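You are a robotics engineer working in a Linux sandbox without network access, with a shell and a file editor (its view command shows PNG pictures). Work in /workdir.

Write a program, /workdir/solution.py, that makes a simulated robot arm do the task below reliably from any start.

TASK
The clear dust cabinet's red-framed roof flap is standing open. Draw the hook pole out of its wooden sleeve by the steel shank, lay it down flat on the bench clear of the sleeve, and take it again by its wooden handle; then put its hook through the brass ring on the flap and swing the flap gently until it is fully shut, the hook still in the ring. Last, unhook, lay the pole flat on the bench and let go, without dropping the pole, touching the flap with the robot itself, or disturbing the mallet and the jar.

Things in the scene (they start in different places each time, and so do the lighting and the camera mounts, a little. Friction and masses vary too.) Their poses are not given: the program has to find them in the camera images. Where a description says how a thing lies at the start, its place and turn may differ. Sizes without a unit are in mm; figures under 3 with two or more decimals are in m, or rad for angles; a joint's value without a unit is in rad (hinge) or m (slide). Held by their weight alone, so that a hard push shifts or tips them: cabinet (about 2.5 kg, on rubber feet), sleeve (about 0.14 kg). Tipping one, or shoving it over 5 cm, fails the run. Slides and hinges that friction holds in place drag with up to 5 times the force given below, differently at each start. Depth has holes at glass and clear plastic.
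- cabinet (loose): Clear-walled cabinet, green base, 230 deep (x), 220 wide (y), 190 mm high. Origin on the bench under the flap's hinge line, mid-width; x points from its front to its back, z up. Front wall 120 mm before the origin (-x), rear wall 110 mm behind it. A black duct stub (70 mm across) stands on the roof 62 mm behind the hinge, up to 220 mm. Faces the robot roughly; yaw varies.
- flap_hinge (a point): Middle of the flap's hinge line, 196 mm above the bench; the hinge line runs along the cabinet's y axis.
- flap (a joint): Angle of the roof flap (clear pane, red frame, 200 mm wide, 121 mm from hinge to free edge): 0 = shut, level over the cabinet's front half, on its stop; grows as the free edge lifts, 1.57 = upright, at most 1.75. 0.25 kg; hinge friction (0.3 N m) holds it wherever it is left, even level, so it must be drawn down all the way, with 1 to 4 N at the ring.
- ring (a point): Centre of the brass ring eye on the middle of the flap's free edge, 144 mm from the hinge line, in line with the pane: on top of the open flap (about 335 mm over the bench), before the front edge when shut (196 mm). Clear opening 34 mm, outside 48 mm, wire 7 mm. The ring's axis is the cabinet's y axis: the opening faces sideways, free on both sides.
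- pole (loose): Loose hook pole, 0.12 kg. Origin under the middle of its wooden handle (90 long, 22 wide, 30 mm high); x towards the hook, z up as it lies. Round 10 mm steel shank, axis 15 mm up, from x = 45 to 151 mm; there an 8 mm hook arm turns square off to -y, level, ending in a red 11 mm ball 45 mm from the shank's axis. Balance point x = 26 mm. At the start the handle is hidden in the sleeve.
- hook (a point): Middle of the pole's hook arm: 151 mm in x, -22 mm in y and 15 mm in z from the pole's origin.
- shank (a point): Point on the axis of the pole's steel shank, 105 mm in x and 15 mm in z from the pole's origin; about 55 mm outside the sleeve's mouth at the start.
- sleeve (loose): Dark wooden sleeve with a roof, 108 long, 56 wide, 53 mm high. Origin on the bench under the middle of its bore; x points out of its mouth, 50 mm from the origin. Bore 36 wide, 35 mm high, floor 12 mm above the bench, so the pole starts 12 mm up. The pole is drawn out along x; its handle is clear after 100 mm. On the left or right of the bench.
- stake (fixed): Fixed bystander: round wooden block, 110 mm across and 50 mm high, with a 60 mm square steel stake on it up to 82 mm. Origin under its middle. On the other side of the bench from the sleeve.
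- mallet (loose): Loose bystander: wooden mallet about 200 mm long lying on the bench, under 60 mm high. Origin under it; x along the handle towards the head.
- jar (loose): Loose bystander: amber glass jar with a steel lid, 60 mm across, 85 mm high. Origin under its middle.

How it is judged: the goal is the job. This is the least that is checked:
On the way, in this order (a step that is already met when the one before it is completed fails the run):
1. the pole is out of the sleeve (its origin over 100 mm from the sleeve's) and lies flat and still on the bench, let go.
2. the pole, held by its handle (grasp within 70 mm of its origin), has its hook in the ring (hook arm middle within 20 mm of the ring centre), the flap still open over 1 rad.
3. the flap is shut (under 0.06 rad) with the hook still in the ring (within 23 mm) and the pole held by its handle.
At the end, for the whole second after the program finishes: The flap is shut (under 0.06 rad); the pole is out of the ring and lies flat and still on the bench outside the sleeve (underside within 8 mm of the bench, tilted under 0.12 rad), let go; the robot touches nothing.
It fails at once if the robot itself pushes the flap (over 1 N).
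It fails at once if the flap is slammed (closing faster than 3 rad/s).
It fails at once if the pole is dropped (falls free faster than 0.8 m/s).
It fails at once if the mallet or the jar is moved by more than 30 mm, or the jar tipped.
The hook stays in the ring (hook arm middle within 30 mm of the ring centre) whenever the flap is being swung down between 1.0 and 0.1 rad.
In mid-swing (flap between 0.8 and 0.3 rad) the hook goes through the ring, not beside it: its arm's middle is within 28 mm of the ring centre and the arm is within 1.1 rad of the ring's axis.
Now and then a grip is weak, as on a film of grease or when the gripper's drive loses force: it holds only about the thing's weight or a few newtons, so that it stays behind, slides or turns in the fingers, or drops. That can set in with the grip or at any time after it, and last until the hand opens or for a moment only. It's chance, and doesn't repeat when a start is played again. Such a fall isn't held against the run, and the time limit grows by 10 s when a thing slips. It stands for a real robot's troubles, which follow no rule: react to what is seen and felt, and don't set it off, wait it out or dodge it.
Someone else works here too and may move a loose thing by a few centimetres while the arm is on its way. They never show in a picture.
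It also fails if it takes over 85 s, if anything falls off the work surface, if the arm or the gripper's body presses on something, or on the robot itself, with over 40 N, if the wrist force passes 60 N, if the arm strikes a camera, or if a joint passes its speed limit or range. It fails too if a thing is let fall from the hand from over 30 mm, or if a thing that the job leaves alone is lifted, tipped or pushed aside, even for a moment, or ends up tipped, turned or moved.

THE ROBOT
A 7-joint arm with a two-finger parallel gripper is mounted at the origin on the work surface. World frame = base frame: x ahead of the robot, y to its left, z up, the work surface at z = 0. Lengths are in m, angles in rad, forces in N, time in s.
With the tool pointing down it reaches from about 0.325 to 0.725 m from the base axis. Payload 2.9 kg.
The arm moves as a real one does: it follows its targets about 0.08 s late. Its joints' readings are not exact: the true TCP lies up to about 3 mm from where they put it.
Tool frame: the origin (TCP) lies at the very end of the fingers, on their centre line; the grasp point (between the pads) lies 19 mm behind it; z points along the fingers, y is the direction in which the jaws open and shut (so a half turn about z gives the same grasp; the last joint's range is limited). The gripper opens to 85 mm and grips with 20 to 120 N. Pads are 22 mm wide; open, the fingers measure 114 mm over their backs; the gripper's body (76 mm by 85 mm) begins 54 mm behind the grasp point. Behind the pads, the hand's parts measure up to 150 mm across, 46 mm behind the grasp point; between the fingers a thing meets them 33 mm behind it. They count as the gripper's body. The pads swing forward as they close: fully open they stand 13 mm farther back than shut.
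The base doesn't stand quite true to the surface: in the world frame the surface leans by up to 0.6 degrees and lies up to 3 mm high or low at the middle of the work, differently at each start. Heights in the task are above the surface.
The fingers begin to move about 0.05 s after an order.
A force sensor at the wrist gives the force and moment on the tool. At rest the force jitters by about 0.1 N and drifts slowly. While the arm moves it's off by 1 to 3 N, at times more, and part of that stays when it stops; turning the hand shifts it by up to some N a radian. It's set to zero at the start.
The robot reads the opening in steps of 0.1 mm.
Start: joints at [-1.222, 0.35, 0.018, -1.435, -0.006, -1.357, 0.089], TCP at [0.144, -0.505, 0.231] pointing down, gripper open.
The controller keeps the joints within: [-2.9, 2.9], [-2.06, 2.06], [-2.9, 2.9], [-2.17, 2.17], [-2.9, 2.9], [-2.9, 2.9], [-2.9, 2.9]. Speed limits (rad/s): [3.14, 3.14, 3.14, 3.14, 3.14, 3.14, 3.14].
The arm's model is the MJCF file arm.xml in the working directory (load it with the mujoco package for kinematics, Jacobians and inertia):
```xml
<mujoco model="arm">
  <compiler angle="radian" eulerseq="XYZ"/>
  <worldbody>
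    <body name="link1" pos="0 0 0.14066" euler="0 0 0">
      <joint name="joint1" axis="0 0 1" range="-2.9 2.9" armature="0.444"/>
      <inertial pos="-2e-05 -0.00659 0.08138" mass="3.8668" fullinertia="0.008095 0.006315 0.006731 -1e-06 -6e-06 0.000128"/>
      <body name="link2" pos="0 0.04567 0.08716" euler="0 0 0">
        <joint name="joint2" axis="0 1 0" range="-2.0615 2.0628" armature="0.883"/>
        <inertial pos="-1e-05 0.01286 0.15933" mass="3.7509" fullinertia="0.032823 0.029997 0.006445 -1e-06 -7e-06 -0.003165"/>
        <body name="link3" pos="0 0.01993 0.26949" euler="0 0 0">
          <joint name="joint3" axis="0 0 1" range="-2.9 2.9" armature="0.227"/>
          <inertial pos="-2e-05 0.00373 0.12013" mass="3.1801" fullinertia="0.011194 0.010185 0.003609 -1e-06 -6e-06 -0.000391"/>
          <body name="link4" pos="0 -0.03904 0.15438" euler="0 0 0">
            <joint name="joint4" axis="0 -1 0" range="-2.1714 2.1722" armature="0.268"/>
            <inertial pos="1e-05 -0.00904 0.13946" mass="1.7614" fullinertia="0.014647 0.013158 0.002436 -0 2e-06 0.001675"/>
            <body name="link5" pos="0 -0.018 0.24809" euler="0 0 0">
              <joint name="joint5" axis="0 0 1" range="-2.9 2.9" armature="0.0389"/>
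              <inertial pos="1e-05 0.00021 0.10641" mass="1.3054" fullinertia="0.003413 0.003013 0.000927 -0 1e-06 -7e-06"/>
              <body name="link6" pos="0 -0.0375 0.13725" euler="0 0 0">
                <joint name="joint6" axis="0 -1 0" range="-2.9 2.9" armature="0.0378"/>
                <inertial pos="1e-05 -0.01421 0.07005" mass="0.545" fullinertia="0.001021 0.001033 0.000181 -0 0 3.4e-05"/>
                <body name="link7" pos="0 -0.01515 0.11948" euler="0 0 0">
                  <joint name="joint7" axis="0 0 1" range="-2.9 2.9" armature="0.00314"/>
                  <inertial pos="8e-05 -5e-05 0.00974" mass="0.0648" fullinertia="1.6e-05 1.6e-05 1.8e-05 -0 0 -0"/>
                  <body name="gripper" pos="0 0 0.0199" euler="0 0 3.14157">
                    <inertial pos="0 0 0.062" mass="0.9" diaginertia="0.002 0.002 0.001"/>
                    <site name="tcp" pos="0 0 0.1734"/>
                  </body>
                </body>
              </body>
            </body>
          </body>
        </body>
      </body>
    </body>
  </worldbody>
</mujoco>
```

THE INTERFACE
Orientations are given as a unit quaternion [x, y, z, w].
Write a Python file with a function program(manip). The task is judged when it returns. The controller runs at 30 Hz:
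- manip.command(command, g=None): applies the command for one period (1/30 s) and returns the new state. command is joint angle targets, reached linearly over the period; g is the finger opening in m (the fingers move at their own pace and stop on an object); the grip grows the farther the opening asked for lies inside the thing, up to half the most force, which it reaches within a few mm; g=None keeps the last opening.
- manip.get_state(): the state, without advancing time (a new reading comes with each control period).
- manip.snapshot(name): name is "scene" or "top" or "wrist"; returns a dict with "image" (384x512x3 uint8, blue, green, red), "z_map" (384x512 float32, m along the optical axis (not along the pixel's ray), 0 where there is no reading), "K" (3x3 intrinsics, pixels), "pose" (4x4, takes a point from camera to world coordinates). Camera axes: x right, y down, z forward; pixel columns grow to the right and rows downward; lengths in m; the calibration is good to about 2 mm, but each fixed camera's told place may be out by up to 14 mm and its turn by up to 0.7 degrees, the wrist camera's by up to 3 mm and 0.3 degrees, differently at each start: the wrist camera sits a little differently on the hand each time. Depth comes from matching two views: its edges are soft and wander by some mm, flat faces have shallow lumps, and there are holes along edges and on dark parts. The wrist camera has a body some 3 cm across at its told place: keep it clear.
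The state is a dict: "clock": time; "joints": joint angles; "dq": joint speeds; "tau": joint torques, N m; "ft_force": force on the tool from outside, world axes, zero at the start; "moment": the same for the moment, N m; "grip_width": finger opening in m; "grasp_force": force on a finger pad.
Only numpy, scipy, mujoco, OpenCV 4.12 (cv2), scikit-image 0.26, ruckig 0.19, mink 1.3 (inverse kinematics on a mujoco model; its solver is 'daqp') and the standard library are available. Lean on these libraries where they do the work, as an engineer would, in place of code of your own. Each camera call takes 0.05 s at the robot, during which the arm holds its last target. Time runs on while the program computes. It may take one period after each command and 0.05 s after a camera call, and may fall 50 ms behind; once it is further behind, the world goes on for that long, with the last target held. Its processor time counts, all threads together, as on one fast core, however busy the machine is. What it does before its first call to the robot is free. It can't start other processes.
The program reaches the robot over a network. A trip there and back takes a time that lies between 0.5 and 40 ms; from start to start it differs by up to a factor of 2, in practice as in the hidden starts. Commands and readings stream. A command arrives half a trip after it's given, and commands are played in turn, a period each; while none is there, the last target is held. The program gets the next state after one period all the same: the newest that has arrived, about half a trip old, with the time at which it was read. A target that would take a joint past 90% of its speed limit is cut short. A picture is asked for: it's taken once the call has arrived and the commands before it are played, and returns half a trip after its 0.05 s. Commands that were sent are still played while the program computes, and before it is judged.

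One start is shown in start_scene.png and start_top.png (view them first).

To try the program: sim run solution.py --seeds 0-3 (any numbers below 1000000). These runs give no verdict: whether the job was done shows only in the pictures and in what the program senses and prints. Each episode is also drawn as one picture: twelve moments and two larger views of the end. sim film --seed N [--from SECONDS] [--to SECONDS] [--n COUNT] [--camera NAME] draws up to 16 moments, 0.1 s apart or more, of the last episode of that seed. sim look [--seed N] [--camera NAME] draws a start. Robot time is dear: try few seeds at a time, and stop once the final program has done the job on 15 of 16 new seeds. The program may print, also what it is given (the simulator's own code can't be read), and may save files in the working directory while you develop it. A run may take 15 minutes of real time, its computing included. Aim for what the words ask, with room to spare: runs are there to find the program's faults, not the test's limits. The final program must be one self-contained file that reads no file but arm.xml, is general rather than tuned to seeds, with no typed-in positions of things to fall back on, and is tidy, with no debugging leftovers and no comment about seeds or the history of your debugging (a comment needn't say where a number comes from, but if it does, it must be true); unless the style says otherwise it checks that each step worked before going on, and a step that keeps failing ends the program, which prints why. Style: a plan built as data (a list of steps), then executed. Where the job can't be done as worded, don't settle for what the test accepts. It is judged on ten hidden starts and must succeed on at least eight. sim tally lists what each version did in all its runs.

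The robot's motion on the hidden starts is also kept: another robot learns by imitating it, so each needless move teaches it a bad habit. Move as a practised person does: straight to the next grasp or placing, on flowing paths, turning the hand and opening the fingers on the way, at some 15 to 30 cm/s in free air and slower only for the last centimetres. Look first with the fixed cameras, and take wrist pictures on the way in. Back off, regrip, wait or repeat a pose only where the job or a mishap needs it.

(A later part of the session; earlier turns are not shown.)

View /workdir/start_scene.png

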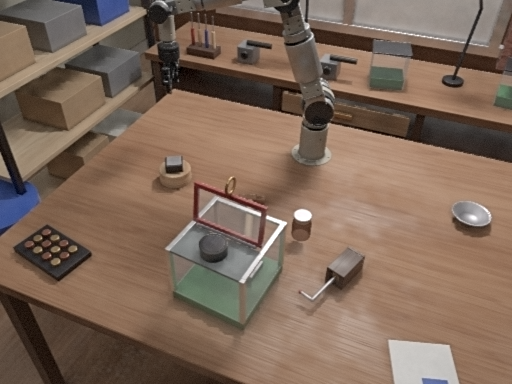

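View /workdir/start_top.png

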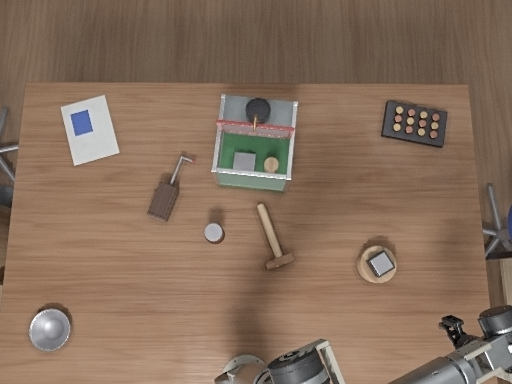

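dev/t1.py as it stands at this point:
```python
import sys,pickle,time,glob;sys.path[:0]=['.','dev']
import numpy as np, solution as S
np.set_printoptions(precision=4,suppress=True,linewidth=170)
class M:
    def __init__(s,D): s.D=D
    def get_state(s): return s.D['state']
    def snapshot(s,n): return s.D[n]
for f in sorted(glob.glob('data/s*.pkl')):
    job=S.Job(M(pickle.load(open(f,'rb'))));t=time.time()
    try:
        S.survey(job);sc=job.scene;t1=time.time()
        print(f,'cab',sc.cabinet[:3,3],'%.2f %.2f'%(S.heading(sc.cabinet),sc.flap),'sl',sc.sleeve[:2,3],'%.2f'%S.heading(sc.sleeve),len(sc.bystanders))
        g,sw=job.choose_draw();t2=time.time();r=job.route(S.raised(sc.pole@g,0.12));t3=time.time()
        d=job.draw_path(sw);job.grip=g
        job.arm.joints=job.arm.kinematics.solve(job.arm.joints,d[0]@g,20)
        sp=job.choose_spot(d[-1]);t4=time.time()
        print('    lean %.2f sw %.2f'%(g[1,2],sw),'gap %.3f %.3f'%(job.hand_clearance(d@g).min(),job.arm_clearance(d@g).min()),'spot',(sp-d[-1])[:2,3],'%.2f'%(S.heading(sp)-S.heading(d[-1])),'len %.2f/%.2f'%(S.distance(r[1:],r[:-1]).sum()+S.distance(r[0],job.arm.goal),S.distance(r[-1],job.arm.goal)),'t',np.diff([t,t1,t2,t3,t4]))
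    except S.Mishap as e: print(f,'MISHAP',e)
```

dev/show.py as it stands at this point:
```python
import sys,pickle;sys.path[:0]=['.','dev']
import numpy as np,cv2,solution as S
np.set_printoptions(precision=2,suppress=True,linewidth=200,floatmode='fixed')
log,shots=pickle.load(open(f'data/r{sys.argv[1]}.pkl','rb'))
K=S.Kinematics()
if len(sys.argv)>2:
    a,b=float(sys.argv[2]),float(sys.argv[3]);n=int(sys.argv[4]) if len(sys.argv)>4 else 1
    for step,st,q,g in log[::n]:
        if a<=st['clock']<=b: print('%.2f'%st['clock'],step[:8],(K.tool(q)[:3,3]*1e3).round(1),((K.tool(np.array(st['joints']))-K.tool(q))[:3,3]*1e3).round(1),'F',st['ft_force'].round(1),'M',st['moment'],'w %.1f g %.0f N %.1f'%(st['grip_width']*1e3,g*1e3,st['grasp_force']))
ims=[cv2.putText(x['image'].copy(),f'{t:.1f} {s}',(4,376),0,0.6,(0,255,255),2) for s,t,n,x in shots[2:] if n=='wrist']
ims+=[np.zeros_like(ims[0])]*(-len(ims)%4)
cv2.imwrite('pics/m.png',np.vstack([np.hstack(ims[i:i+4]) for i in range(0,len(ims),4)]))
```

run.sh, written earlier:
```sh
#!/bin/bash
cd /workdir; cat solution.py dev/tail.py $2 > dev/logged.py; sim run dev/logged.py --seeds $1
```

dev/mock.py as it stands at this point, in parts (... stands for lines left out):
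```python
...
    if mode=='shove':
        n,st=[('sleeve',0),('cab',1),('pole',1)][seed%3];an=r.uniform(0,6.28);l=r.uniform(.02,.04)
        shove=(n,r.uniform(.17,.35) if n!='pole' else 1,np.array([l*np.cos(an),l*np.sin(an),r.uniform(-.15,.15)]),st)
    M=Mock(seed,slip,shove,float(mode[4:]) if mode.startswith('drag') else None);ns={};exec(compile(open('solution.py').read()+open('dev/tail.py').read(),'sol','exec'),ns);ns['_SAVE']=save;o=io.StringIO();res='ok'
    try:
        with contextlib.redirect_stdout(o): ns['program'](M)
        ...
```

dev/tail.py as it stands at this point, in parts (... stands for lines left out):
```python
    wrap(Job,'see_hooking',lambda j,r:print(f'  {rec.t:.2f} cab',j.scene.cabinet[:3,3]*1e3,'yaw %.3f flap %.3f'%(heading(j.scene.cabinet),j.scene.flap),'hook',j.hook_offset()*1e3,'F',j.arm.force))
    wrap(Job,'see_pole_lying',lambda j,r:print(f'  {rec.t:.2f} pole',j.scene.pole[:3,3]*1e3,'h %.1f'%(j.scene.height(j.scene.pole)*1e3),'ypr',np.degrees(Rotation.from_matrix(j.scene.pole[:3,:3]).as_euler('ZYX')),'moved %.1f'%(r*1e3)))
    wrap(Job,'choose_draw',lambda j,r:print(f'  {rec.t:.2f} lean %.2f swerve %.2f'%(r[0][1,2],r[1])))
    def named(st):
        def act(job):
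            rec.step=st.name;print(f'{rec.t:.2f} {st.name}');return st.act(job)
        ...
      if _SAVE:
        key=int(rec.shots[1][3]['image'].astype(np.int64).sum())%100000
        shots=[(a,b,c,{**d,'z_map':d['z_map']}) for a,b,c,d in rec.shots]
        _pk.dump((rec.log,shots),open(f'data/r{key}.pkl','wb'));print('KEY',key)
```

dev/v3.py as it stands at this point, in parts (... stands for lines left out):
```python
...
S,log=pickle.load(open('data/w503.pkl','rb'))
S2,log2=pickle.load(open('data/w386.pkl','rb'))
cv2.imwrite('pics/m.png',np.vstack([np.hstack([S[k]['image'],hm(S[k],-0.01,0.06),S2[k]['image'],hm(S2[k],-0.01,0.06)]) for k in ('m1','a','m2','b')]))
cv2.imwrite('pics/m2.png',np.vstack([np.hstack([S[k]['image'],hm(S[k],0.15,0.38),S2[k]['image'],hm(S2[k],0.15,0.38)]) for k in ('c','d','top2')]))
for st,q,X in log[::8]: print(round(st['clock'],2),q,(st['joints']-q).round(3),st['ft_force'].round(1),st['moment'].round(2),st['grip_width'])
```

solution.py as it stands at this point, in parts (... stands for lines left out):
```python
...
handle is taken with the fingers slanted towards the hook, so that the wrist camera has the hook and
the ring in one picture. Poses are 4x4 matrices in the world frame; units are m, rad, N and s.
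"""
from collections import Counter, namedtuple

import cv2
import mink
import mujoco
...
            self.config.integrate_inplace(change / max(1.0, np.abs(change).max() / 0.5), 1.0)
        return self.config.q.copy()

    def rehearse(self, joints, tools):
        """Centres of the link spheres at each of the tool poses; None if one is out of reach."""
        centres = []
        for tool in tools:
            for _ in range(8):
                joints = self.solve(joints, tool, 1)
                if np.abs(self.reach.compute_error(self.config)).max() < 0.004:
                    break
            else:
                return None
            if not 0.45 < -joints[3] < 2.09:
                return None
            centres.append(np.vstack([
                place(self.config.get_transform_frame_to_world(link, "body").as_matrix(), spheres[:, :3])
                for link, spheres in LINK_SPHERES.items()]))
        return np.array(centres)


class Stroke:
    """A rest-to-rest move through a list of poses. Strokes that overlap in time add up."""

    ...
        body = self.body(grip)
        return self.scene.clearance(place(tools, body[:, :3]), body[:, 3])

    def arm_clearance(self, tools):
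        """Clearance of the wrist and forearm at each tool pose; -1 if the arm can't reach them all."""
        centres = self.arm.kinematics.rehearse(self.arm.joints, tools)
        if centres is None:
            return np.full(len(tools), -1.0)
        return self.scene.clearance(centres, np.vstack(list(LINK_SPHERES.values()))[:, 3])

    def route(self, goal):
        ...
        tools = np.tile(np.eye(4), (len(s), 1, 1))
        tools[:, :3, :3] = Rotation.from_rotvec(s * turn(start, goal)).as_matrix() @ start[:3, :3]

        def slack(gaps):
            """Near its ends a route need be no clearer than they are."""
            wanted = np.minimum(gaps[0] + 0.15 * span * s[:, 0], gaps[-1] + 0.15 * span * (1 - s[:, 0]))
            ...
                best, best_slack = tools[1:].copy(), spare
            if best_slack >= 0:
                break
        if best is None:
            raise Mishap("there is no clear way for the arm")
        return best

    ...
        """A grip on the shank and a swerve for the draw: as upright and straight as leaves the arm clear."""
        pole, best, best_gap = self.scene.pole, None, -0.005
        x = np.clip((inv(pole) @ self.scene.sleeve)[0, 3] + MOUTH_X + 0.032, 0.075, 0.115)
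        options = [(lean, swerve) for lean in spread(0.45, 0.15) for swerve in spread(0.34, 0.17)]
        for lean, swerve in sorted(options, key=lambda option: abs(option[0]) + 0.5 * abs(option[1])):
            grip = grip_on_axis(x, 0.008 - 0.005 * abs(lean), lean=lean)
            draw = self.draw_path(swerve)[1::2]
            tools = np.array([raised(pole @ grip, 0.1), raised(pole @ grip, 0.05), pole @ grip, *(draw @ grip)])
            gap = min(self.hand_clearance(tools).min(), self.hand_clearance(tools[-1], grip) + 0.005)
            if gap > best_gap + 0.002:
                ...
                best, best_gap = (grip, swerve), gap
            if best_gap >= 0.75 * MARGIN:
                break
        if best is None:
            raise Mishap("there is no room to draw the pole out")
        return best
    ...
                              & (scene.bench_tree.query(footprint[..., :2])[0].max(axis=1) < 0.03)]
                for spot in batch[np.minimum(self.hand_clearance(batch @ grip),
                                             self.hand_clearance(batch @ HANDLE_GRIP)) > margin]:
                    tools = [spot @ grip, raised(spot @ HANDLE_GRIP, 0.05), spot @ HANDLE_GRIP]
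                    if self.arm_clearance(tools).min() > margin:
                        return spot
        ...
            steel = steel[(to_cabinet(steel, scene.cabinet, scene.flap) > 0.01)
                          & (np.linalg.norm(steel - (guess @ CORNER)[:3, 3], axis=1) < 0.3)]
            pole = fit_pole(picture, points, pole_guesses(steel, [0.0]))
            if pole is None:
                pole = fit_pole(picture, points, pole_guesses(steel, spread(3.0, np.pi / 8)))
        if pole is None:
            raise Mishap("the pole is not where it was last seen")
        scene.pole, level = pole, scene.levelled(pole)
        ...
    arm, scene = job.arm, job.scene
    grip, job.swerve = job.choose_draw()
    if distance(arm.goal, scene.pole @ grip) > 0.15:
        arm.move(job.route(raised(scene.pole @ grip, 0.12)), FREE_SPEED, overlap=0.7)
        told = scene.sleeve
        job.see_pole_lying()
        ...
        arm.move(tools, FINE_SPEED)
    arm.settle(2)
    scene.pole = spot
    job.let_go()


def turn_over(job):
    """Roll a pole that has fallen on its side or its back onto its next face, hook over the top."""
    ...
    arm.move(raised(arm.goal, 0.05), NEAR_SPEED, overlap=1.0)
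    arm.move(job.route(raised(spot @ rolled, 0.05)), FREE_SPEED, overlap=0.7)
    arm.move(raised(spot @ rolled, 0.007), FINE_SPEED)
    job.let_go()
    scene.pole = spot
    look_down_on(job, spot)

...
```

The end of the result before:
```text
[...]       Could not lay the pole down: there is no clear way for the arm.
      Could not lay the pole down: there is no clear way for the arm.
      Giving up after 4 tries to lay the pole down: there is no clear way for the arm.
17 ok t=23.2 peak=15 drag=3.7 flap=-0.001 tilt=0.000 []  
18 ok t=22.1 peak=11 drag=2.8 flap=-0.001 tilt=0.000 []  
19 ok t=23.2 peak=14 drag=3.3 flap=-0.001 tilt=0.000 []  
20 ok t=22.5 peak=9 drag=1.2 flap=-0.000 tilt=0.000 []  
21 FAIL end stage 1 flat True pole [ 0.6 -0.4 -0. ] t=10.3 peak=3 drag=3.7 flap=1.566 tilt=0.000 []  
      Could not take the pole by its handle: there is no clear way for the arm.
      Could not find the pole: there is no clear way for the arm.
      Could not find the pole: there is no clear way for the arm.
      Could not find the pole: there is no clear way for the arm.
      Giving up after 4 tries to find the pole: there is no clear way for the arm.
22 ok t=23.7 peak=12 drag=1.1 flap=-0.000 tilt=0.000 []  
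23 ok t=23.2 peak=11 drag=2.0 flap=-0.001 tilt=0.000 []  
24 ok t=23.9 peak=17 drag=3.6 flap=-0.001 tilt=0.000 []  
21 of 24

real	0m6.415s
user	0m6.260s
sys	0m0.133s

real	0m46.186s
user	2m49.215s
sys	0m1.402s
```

```bash
cd /workdir; python - <<'E'
t=open('dev/tail.py').read()
t=t.replace("    def named(st):","""    _route=Job.route
    def route(j,goal):
        try: return _route(j,goal)
        except Mishap:
            K=j.arm.kinematics;print('   route from',j.arm.goal[:3,3]*1e3,'to',goal[:3,3]*1e3,'q',j.arm.joints.round(2).tolist(),K.solve(j.arm.joints,goal,30).round(2).tolist(),j.arm_clearance([j.arm.goal])*1e3,j.arm_clearance([goal])*1e3,j.hand_clearance(np.array([j.arm.goal,goal]),j.grip if j.held_by else None)*1e3);raise
    Job.route=route
    def named(st):""")
open('dev/tail.py','w').write(t)
E
for s in 12 16 21; do python dev/mock.py plain $s | grep -E "route|Could|KEY|pole \[" | head -9; done
```

```text
  2.29 pole [ 504.6 -254.7   12.7] h 11.9 ypr [-15.6   0.1   0.8] moved 12.6
  2.98 pole [ 504.7 -255.4   12.5] h 11.5 ypr [-15.5   0.1   0.6] moved 0.6
   route from [ 715.9 -307.    42.8] to [ 669.7 -294.2   51.3] q [-0.35, 1.21, 0.0, -0.43, -0.0, -1.52, -0.08] [-0.46, 0.64, 0.1, -1.68, 0.12, -0.15, -0.24] [-1000.] [71.9] [119.1  71.7]
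Could not take the pole by its handle: there is no clear way for the arm.
   route from [ 715.9 -307.    77.5] to [ 671.9 -275.9  150.3] q [-0.35, 1.2, 0.0, -0.34, -0.0, -1.61, -0.08] [-0.33, 0.94, 0.0, -0.68, 0.0, -1.53, 0.06] [-1000.] [133.4] [119.1 101.6]
Could not find the pole: there is no clear way for the arm.
   route from [ 715.9 -307.   112.5] to [ 666.7 -280.4  150.3] q [-0.35, 1.23, 0.0, -0.19, -0.0, -1.73, -0.08] [-0.34, 0.92, -0.0, -0.7, 0.0, -1.52, 0.06] [-1000.] [135.] [120.2 106.3]
Could not find the pole: there is no clear way for the arm.
   route from [ 715.9 -307.   147.5] to [ 667.5 -281.   150.3] q [-0.35, 1.28, 0.0, -0.0, -0.0, -1.86, -0.08] [-0.34, 0.93, -0.0, -0.69, 0.0, -1.53, 0.06] [-1000.] [135.5] [127.7 106.9]
Could not take the pole by its shank: the pole is not where it was last seen.
  3.80 pole [ 371.4 -284.9   13. ] h 11.5 ypr [-11.   -0.1  -0.2] moved 19.3
  4.83 pole [ 371.4 -285.2   13. ] h 11.6 ypr [-10.6  -0.2   0.1] moved 0.9
  9.17 pole [ 504.7 -279.7    1.6] h -0.2 ypr [-22.4  -0.1   0.3] moved 1.8
   route from [453.3 116.9 292.2] to [589.6 -80.9  53.2] q [0.34, 0.23, 0.0, -1.44, 0.01, -1.51, 0.16] [-0.53, 0.4, 0.41, -2.05, 0.56, -0.12, -0.89] [336.4] [172.1] [23.7 26.4]
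Could not lay the pole down: there is no clear way for the arm.
   route from [453.6 116.8 291.9] to [589.6 -80.2  53.2] q [0.34, 0.22, 0.0, -1.44, 0.01, -1.51, 0.17] [-0.52, 0.4, 0.41, -2.05, 0.54, -0.12, -0.86] [336.2] [170.5] [23.8 26.4]
Could not lay the pole down: there is no clear way for the arm.
   route from [453.6 116.8 291.9] to [589.4 -80.9  53.4] q [0.34, 0.22, 0.0, -1.44, 0.01, -1.51, 0.17] [-0.52, 0.4, 0.4, -2.04, 0.55, -0.12, -0.88] [336.2] [171.2] [23.6 26.4]
  2.05 pole [ 454.8 -414.2   11.3] h 11.9 ypr [-4.   0.  -0.7] moved 10.0
  2.75 pole [ 454.5 -414.1   11.5] h 12.1 ypr [-3.9  0.  -0.3] moved 0.9
   route from [ 663.3 -409.9   42.7] to [ 621.2 -387.    50.7] q [-0.49, 1.21, -0.0, -0.43, -0.01, -1.51, -0.03] [-0.53, 0.65, 0.03, -1.68, 0.07, -0.13, -0.11] [-1000.] [163.7] [150.   77.4]
Could not take the pole by its handle: there is no clear way for the arm.
   route from [ 663.3 -409.9   77.3] to [ 618.8 -388.4  149.6] q [-0.49, 1.21, -0.0, -0.34, -0.01, -1.61, -0.03] [-0.5, 0.95, -0.0, -0.66, 0.0, -1.54, 0.06] [-1000.] [234.9] [158.4 153.8]
Could not find the pole: there is no clear way for the arm.
   route from [ 663.3 -409.9  112.3] to [ 618.5 -387.3  149.6] q [-0.49, 1.23, -0.0, -0.19, -0.01, -1.73, -0.03] [-0.5, 0.94, -0.0, -0.67, 0.0, -1.53, 0.06] [-1000.] [233.9] [170.4 153.6]
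Could not find the pole: there is no clear way for the arm.
   route from [ 663.3 -409.9  147.3] to [ 610.3 -374.6  149.6] q [-0.49, 1.28, -0.0, -0.0, -0.01, -1.86, -0.03] [-0.49, 0.89, -0.0, -0.76, 0.0, -1.49, 0.06] [-1000.] [225.3] [188.4 147.8]
```

```bash
cd /workdir; cat > dev/ed.py <<'E'
class Ed:
    def __init__(e,f='solution.py'): e.f=f;e.s=open(f).read()
    def rep(e,a,b,new):
        i=e.s.index(a);j=e.s.index(b,i) if b else len(e.s);e.s=e.s[:i]+new+e.s[j:]
    def sub(e,a,b):
        assert a in e.s,a
        e.s=e.s.replace(a,b)
    def save(e): open(e.f,'w').write(e.s)
E
python - <<'E'
import sys;sys.path.insert(0,'dev')
from ed import Ed
e=Ed()
e.rep('    def rehearse','class Stroke','''    def rehearse(self, joints, tools):
        """For each tool pose, the centres of the link spheres and how much reach is to spare."""
        centres, spare = [], []
        for tool in tools:
            for _ in range(8):
                joints = self.solve(joints, tool, 1)
                error = np.abs(self.reach.compute_error(self.config)).max()
                if error < 0.004:
                    break
            bend = -joints[3]
            spare.append(min(0.08 * (bend - 0.25), 0.5 * (2.13 - bend)) if error < 0.004 else -0.1)
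            centres.append(np.vstack([
                place(self.config.get_transform_frame_to_world(link, "body").as_matrix(), spheres[:, :3])
                for link, spheres in LINK_SPHERES.items()]))
        return np.array(centres), np.array(spare)


''')
e.rep('    def arm_clearance','    def route','''    def arm_clearance(self, tools):
        """At each tool pose, the clearance of wrist and forearm, or the spare reach if that is less."""
        centres, spare = self.arm.kinematics.rehearse(self.arm.joints, tools)
        return np.minimum(spare, self.scene.clearance(centres, np.vstack(list(LINK_SPHERES.values()))[:, 3]))

''')
e.rep('        def slack(gaps)','        if best is None:\n            raise Mishap("there is no clear way','''        def room(gaps):
            """The clearance as a share of what is wanted, which is less near ends that are tight."""
            wanted = np.minimum(gaps[0] + 0.15 * span * s[:, 0], gaps[-1] + 0.15 * span * (1 - s[:, 0]))
            wanted = np.minimum(wanted - 0.002, MARGIN)
            return np.min(1 + (gaps - wanted) / np.maximum(wanted, 0.005))

        best, best_room = None, 0.25
        for curve in curves:
            tools[:, :3, 3] = curve
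            share = room(self.hand_clearance(tools, self.grip if self.held_by else None))
            if share > best_room:
                gaps = self.arm_clearance(tools)
                share = min(share, room(gaps)) if gaps[-1] > 0 else 0
            if share > best_room:
                best, best_room = tools[1:].copy(), share + 0.05
            if best_room >= 1:
                break
''')
e.sub('''        options = [(lean, swerve) for lean in spread(0.45, 0.15) for swerve in spread(0.34, 0.17)]
        for lean, swerve in sorted(options, key=lambda option: abs(option[0]) + 0.5 * abs(option[1])):
            grip = grip_on_axis(x, 0.008 - 0.005 * abs(lean), lean=lean)
''','''        options = product(spread(0.45, 0.15), (0.0, 0.3), spread(0.34, 0.17))
        for lean, slant, swerve in sorted(options, key=lambda angles: np.abs(angles) @ (1, 0.6, 0.5)):
            grip = grip_on_axis(x + 0.04 * slant, 0.008 - 0.005 * (abs(lean) + slant), slant, lean)
''')
e.sub('raised(pole @ grip, 0.1), raised','raised(pole @ grip, 0.12), raised')
e.sub('from collections import Counter, namedtuple\n','from collections import Counter, namedtuple\nfrom itertools import product\n')
e.sub('''        if pole is None:
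            raise Mishap("the pole is not where''','''        if pole is None and self.arm.strokes:
            self.arm.play()
            self.arm.settle()
            return self.see_pole_lying()
        if pole is None:
            raise Mishap("the pole is not where''')
e.sub('arm.move(job.route(raised(scene.pole @ grip, 0.12)), FREE_SPEED, overlap=0.7)','arm.move(job.route(raised(scene.pole @ grip, 0.12)), FREE_SPEED, overlap=0.55)')
e.sub('tools = [spot @ grip, raised(spot @ HANDLE_GRIP, 0.05), spot','tools = [raised(spot @ grip, 0.04), spot @ grip, raised(spot @ HANDLE_GRIP, 0.05), spot')
e.sub('''    job.let_go()
    arm.play()
    for camera''','''    if arm.opening < OPENING:
        job.let_go()
    arm.play()
    for camera''')
e.save()
E
python dev/t1.py | grep -E "lean|MIS"; python dev/mock.py plain 12-43 q; python dev/mock.py drag5 0-7
```

```bash
cd /workdir; dev/run.sh 0,23
```

```text
32 of 32
0 ok t=23.0 peak=21 drag=5.0 flap=-0.001 tilt=0.000 []  
1 ok t=28.2 peak=20 drag=5.0 flap=-0.001 tilt=0.000 []  
      Could not draw the pole out: the hand met an unexpected force.
2 ok t=22.5 peak=22 drag=5.0 flap=-0.001 tilt=0.001 []  
3 ok t=23.0 peak=23 drag=5.0 flap=-0.001 tilt=0.004 []  
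4 ok t=24.2 peak=21 drag=5.0 flap=-0.001 tilt=0.000 []  
5 ok t=23.1 peak=20 drag=5.0 flap=-0.001 tilt=0.024 []  
6 ok t=22.5 peak=18 drag=5.0 flap=-0.001 tilt=0.000 []  
7 ok t=24.5 peak=21 drag=5.0 flap=-0.001 tilt=0.008 []  
8 of 8
Traceback (most recent call last):
  File "/workdir/dev/t1.py", line 16, in <module>
    sp=job.choose_spot(d[-1]);t4=time.time()
TypeError: Job.choose_spot() missing 1 required positional argument: 'grip'
```

```text
seed 0: ran (25.73 s)
  peaks (forces smoothed over 0.04 s; joint_speed as a share of its limit): {'wrist_N': 11.92, 'joint_speed': 0.64}
  printed:
    0.00 survey the bench
    0.00 take the pole by its shank
      0.00 lean -0.00 swerve 0.17
      3.76 pole [497.5 306.6  16.9] h 11.7 ypr [-21.7   0.3   2.1] moved 14.9
      4.42 pole [496.5 305.4  16.8] h 11.7 ypr [-21.4   0.2   0.4] moved 2.2
    5.66 draw the pole out
      6.72 grip at [81.6  1.6  7.2] rpy deg [ 0.4  0.7 -0.5] shift 1.3
    6.72 lay the pole on the bench
      7.83 grip at [81.5  1.7  7.3] rpy deg [ 0.2  0.8 -0.6] shift 0.2
    9.29 take the pole by its handle
      10.09 pole [552.8 400.4   4.7] h 0.1 ypr [10.2 -0.   0.6] moved 3.7
    11.19 put the hook through the ring
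      13.36 grip at [33.5  1.3 10. ] rpy deg [  0.4 -39.2  -0.2] shift 1.6
      13.46 cab [724.2  56.   -0.2] yaw 0.254 flap 1.584 hook [  0.3  72.  -59.1] F [ 0.3 -2.9 -0.3]
      14.06 grip at [33.7  1.4 10. ] rpy deg [ -0.5 -39.2  -0.5] shift 0.5
      14.16 cab [725.5  52.2  -0. ] yaw 0.254 flap 1.583 hook [-2.8 56.8 -9.1] F [-1.1  0.4 -2.2]
      14.96 grip at [33.9  1.9  9.8] rpy deg [  1.  -39.4  -0.7] shift 0.5
      15.06 cab [725.8  52.9   0.9] yaw 0.255 flap 1.583 hook [ 0.3 -1.6 -1.1] F [-1.1 -1.3 -1.7]
    15.06 swing the flap shut
      15.66 grip at [34.1  1.5  9.7] rpy deg [  0.4 -38.9  -0.4] shift 0.8
      15.76 cab [725.4  53.7   0.7] yaw 0.256 flap 1.514 hook [  3.5   1.8 -13.6] F [ 5.3 -0.7  1.3]
      16.49 grip at [33.6  1.6  9.9] rpy deg [  0.9 -38.8  -0.5] shift 0.6
      16.59 cab [725.6  52.7   1.2] yaw 0.262 flap 1.125 hook [  5.6   5.8 -11.7] F [ 2.7 -0.2  1.7]
      17.26 grip at [33.7  1.4  9.9] rpy deg [  0.3 -38.7  -0.5] shift 0.2
      17.36 cab [725.7  53.3   1.7] yaw 0.261 flap 0.629 hook [ -1.1   0.3 -13.3] F [1.1 0.5 1.8]
      18.39 grip at [33.4  1.4  9.8] rpy deg [  1.1 -38.2  -0. ] shift 1.4
      18.49 cab [726.3  52.4   4.2] yaw 0.254 flap -0.011 hook [  0.3  -1.4 -12.6] F [-0.8 -1.   6.7]
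    18.49 unhook
    19.76 lay the pole down
      22.19 grip at [33.5  1.5 10.1] rpy deg [  0.6 -38.9  -0.4] shift 1.9
    23.62 withdraw the hand
      24.29 pole [ 605.6 -173.1   -0.2] h -0.2 ypr [2.8 0.4 0.2] moved 5.5
    The flap is shut and the pole lies on the bench.
    KEY 180
seed 23: ran (27.03 s, 0.25 s of it while the program computed)
  peaks (forces smoothed over 0.04 s; joint_speed as a share of its limit): {'wrist_N': 9.07, 'joint_speed': 0.65}; upsets: ['cabinet was moved 27 mm at 2.8 s']
  printed:
    0.00 survey the bench
    0.00 take the pole by its shank
      0.00 lean 0.30 swerve -0.17
      2.79 pole [ 506.5 -228.    18.2] h 12.1 ypr [23.5  0.8 -1.4] moved 9.2
      3.42 pole [ 506.8 -228.5   18.3] h 11.9 ypr [23.9  0.6 -1.2] moved 1.2
    4.66 draw the pole out
      5.87 grip at [81.9  2.4  9.1] rpy deg [17.2 -0.3  0.5] shift 1.2
    5.87 lay the pole on the bench
      8.26 grip at [81.8  2.5  9.1] rpy deg [16.9  0.5  0.2] shift 1.0
    9.75 take the pole by its handle
      10.58 pole [ 560.  -318.7    5. ] h -0.2 ypr [-20.7   0.2  -1.3] moved 3.7
    11.68 put the hook through the ring
      14.32 grip at [33.9  0.9 12.3] rpy deg [  0.3 -39.    0.7] shift 2.9
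      14.42 cab [669.4  36.2   1.6] yaw 0.016 flap 1.517 hook [-35.3  -7.7 -64.8] F [-0.3  1.5 -1.8]
      15.02 grip at [33.7  0.6 12.4] rpy deg [  0.7 -39.    1. ] shift 0.3
      15.12 cab [668.9  36.7   1.8] yaw 0.014 flap 1.520 hook [ -2.6  37.2 -10.6] F [-0.6 -0.1 -1.6]
      15.85 grip at [33.5  1.1 12.3] rpy deg [  1.7 -39.    0.6] shift 0.6
      15.95 cab [669.6  37.2   2.2] yaw 0.014 flap 1.518 hook [1.8 1.  0.9] F [-0.8  1.7 -1. ]
    15.95 swing the flap shut
      16.58 grip at [33.8  0.9 11.9] rpy deg [  0.5 -38.6   0.6] shift 0.9
      16.68 cab [669.5  37.2   2.1] yaw 0.016 flap 1.437 hook [  4.1   2.5 -13.4] F [5.4 1.1 1.3]
      17.32 grip at [33.6  1.1 12.1] rpy deg [  0.7 -38.2   0.6] shift 0.6
      17.42 cab [669.6  36.5   2.3] yaw 0.017 flap 1.144 hook [  3.2   3.1 -13.4] F [5.2 1.  2. ]
      18.08 grip at [33.7  0.7 11.9] rpy deg [  1.3 -38.1   1. ] shift 0.6
      18.18 cab [670.3  35.7   3.1] yaw 0.013 flap 0.644 hook [  0.    3.5 -12.5] F [3.4 1.2 2.6]
      19.35 grip at [32.4  1.3 11. ] rpy deg [  2.3 -35.5   0.1] shift 7.3
      19.44 cab [671.4  35.3   3.7] yaw 0.015 flap 0.002 hook [  2.7  -1.2 -12.7] F [-0.9  0.4  5.9]
    19.44 unhook
    20.76 lay the pole down
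      23.43 grip at [32.8  0.9 11.6] rpy deg [  1.  -36.1   0.2] shift 2.4
    24.93 withdraw the hand
      25.59 pole [ 649.5 -197.3    4.3] h -0.0 ypr [0.6 0.3 0.7] moved 1.7
    The flap is shut and the pole lies on the bench.
    KEY 52748
seed 0 drawn, picture: /workdir/pics/film_18_0.png
seed 23 drawn, picture: /workdir/pics/film_18_23.png
2 run
```

View /workdir/pics/film_18_23.png

```bash
cd /workdir; cat > dev/traj.py <<'E'
import sys,pickle;sys.path[:0]=['.','dev']
import numpy as np,cv2,solution as S
out=[]
for key in sys.argv[1:]:
    log,shots=pickle.load(open(f'data/r{key}.pkl','rb'));K=S.Kinematics()
    t=np.array([l[1]['clock'] for l in log]);Q=np.array([l[1]['joints'] for l in log]);T=np.array([K.tool(q) for q in Q]);p=T[:,:3,3]
    v=np.linalg.norm(p[2:]-p[:-2],axis=1)/(t[2:]-t[:-2]);F=np.array([np.linalg.norm(l[1]['ft_force']) for l in log])
    im=np.full((500,1900,3),255,np.uint8);X=lambda t:(t*46).astype(int)
    for s in range(0,30): cv2.line(im,(s*46,0),(s*46,500),(230,)*3);cv2.putText(im,str(s),(s*46,495),0,.4,(0,0,0))
    for y in (0,.1,.2,.3): cv2.line(im,(0,int(250-y*700)),(1380,int(250-y*700)),(200,)*3)
    cv2.polylines(im,[np.c_[X(t[1:-1]),250-v*700].astype(np.int32)],0,(200,0,0),2);cv2.polylines(im,[np.c_[X(t),250-F*7].astype(np.int32)],0,(0,0,220),1)
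    for j in range(7): cv2.polylines(im,[np.c_[X(t),370-Q[:,j]*55].astype(np.int32)],0,[(0,0,0),(0,0,255),(0,160,0),(255,0,0),(0,160,200),(200,0,200),(200,160,0)][j],1)
    cv2.polylines(im,[np.c_[1640-p[:,1]*480,420-p[:,0]*480].astype(np.int32)],0,(0,120,0),1)
    cv2.polylines(im,[np.c_[1640-p[:,1]*480,495-p[:,2]*480].astype(np.int32)],0,(120,0,120),1)
    out.append(im)
cv2.imwrite('pics/m2.png',np.vstack(out))
E
python dev/traj.py 180 52748; python dev/show.py 52748; python dev/mock.py drag5 1 | head -12
```

View /workdir/pics/m2.png

View /workdir/pics/m.png

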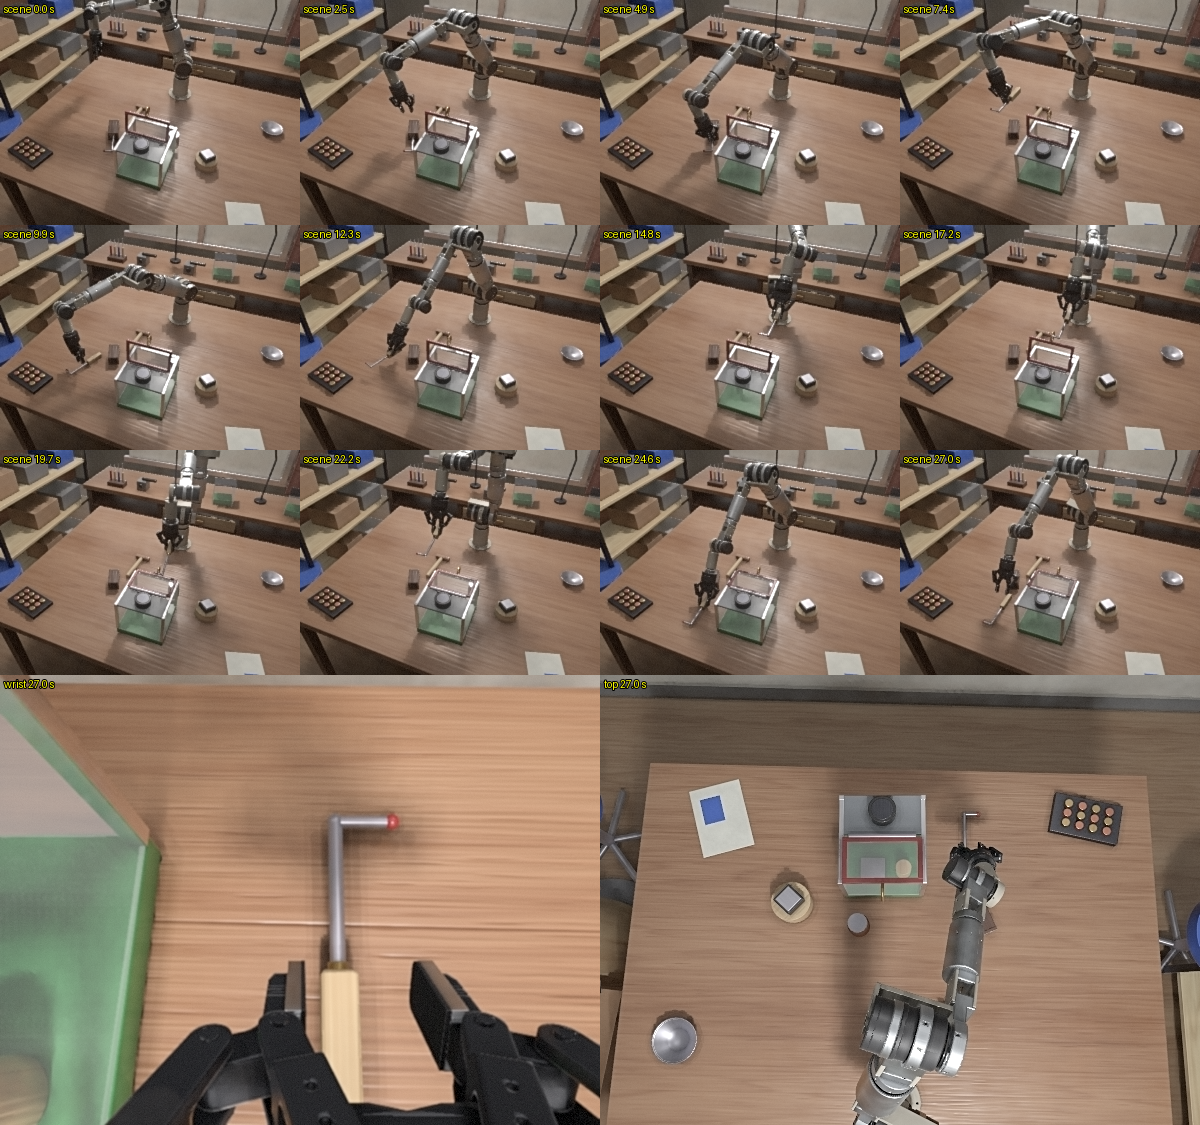

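```text
0.00 survey the bench
0.00 take the pole by its shank
  0.00 lean -0.00 swerve 0.00
  3.89 pole [395.3 299.8  21.8] h 21.4 ypr [13.5  4.  -1.7] moved 22.6
  4.55 pole [395.6 300.1  25.4] h 25.0 ypr [13.5  5.1 -0.4] moved 2.3
5.67 draw the pole out
Could not draw the pole out: the hand met an unexpected force.
6.00 examine the grip
  6.00 grip at [82.7 -2.2 12.7] rpy deg [0.2 3.1 0.4] shift 2.8
6.00 find the pole
  7.88 pole [394.5 301.7  12.8] h 12.3 ypr [13.6  0.1  0.2] moved 2.3
7.88 take the pole by its shank
```

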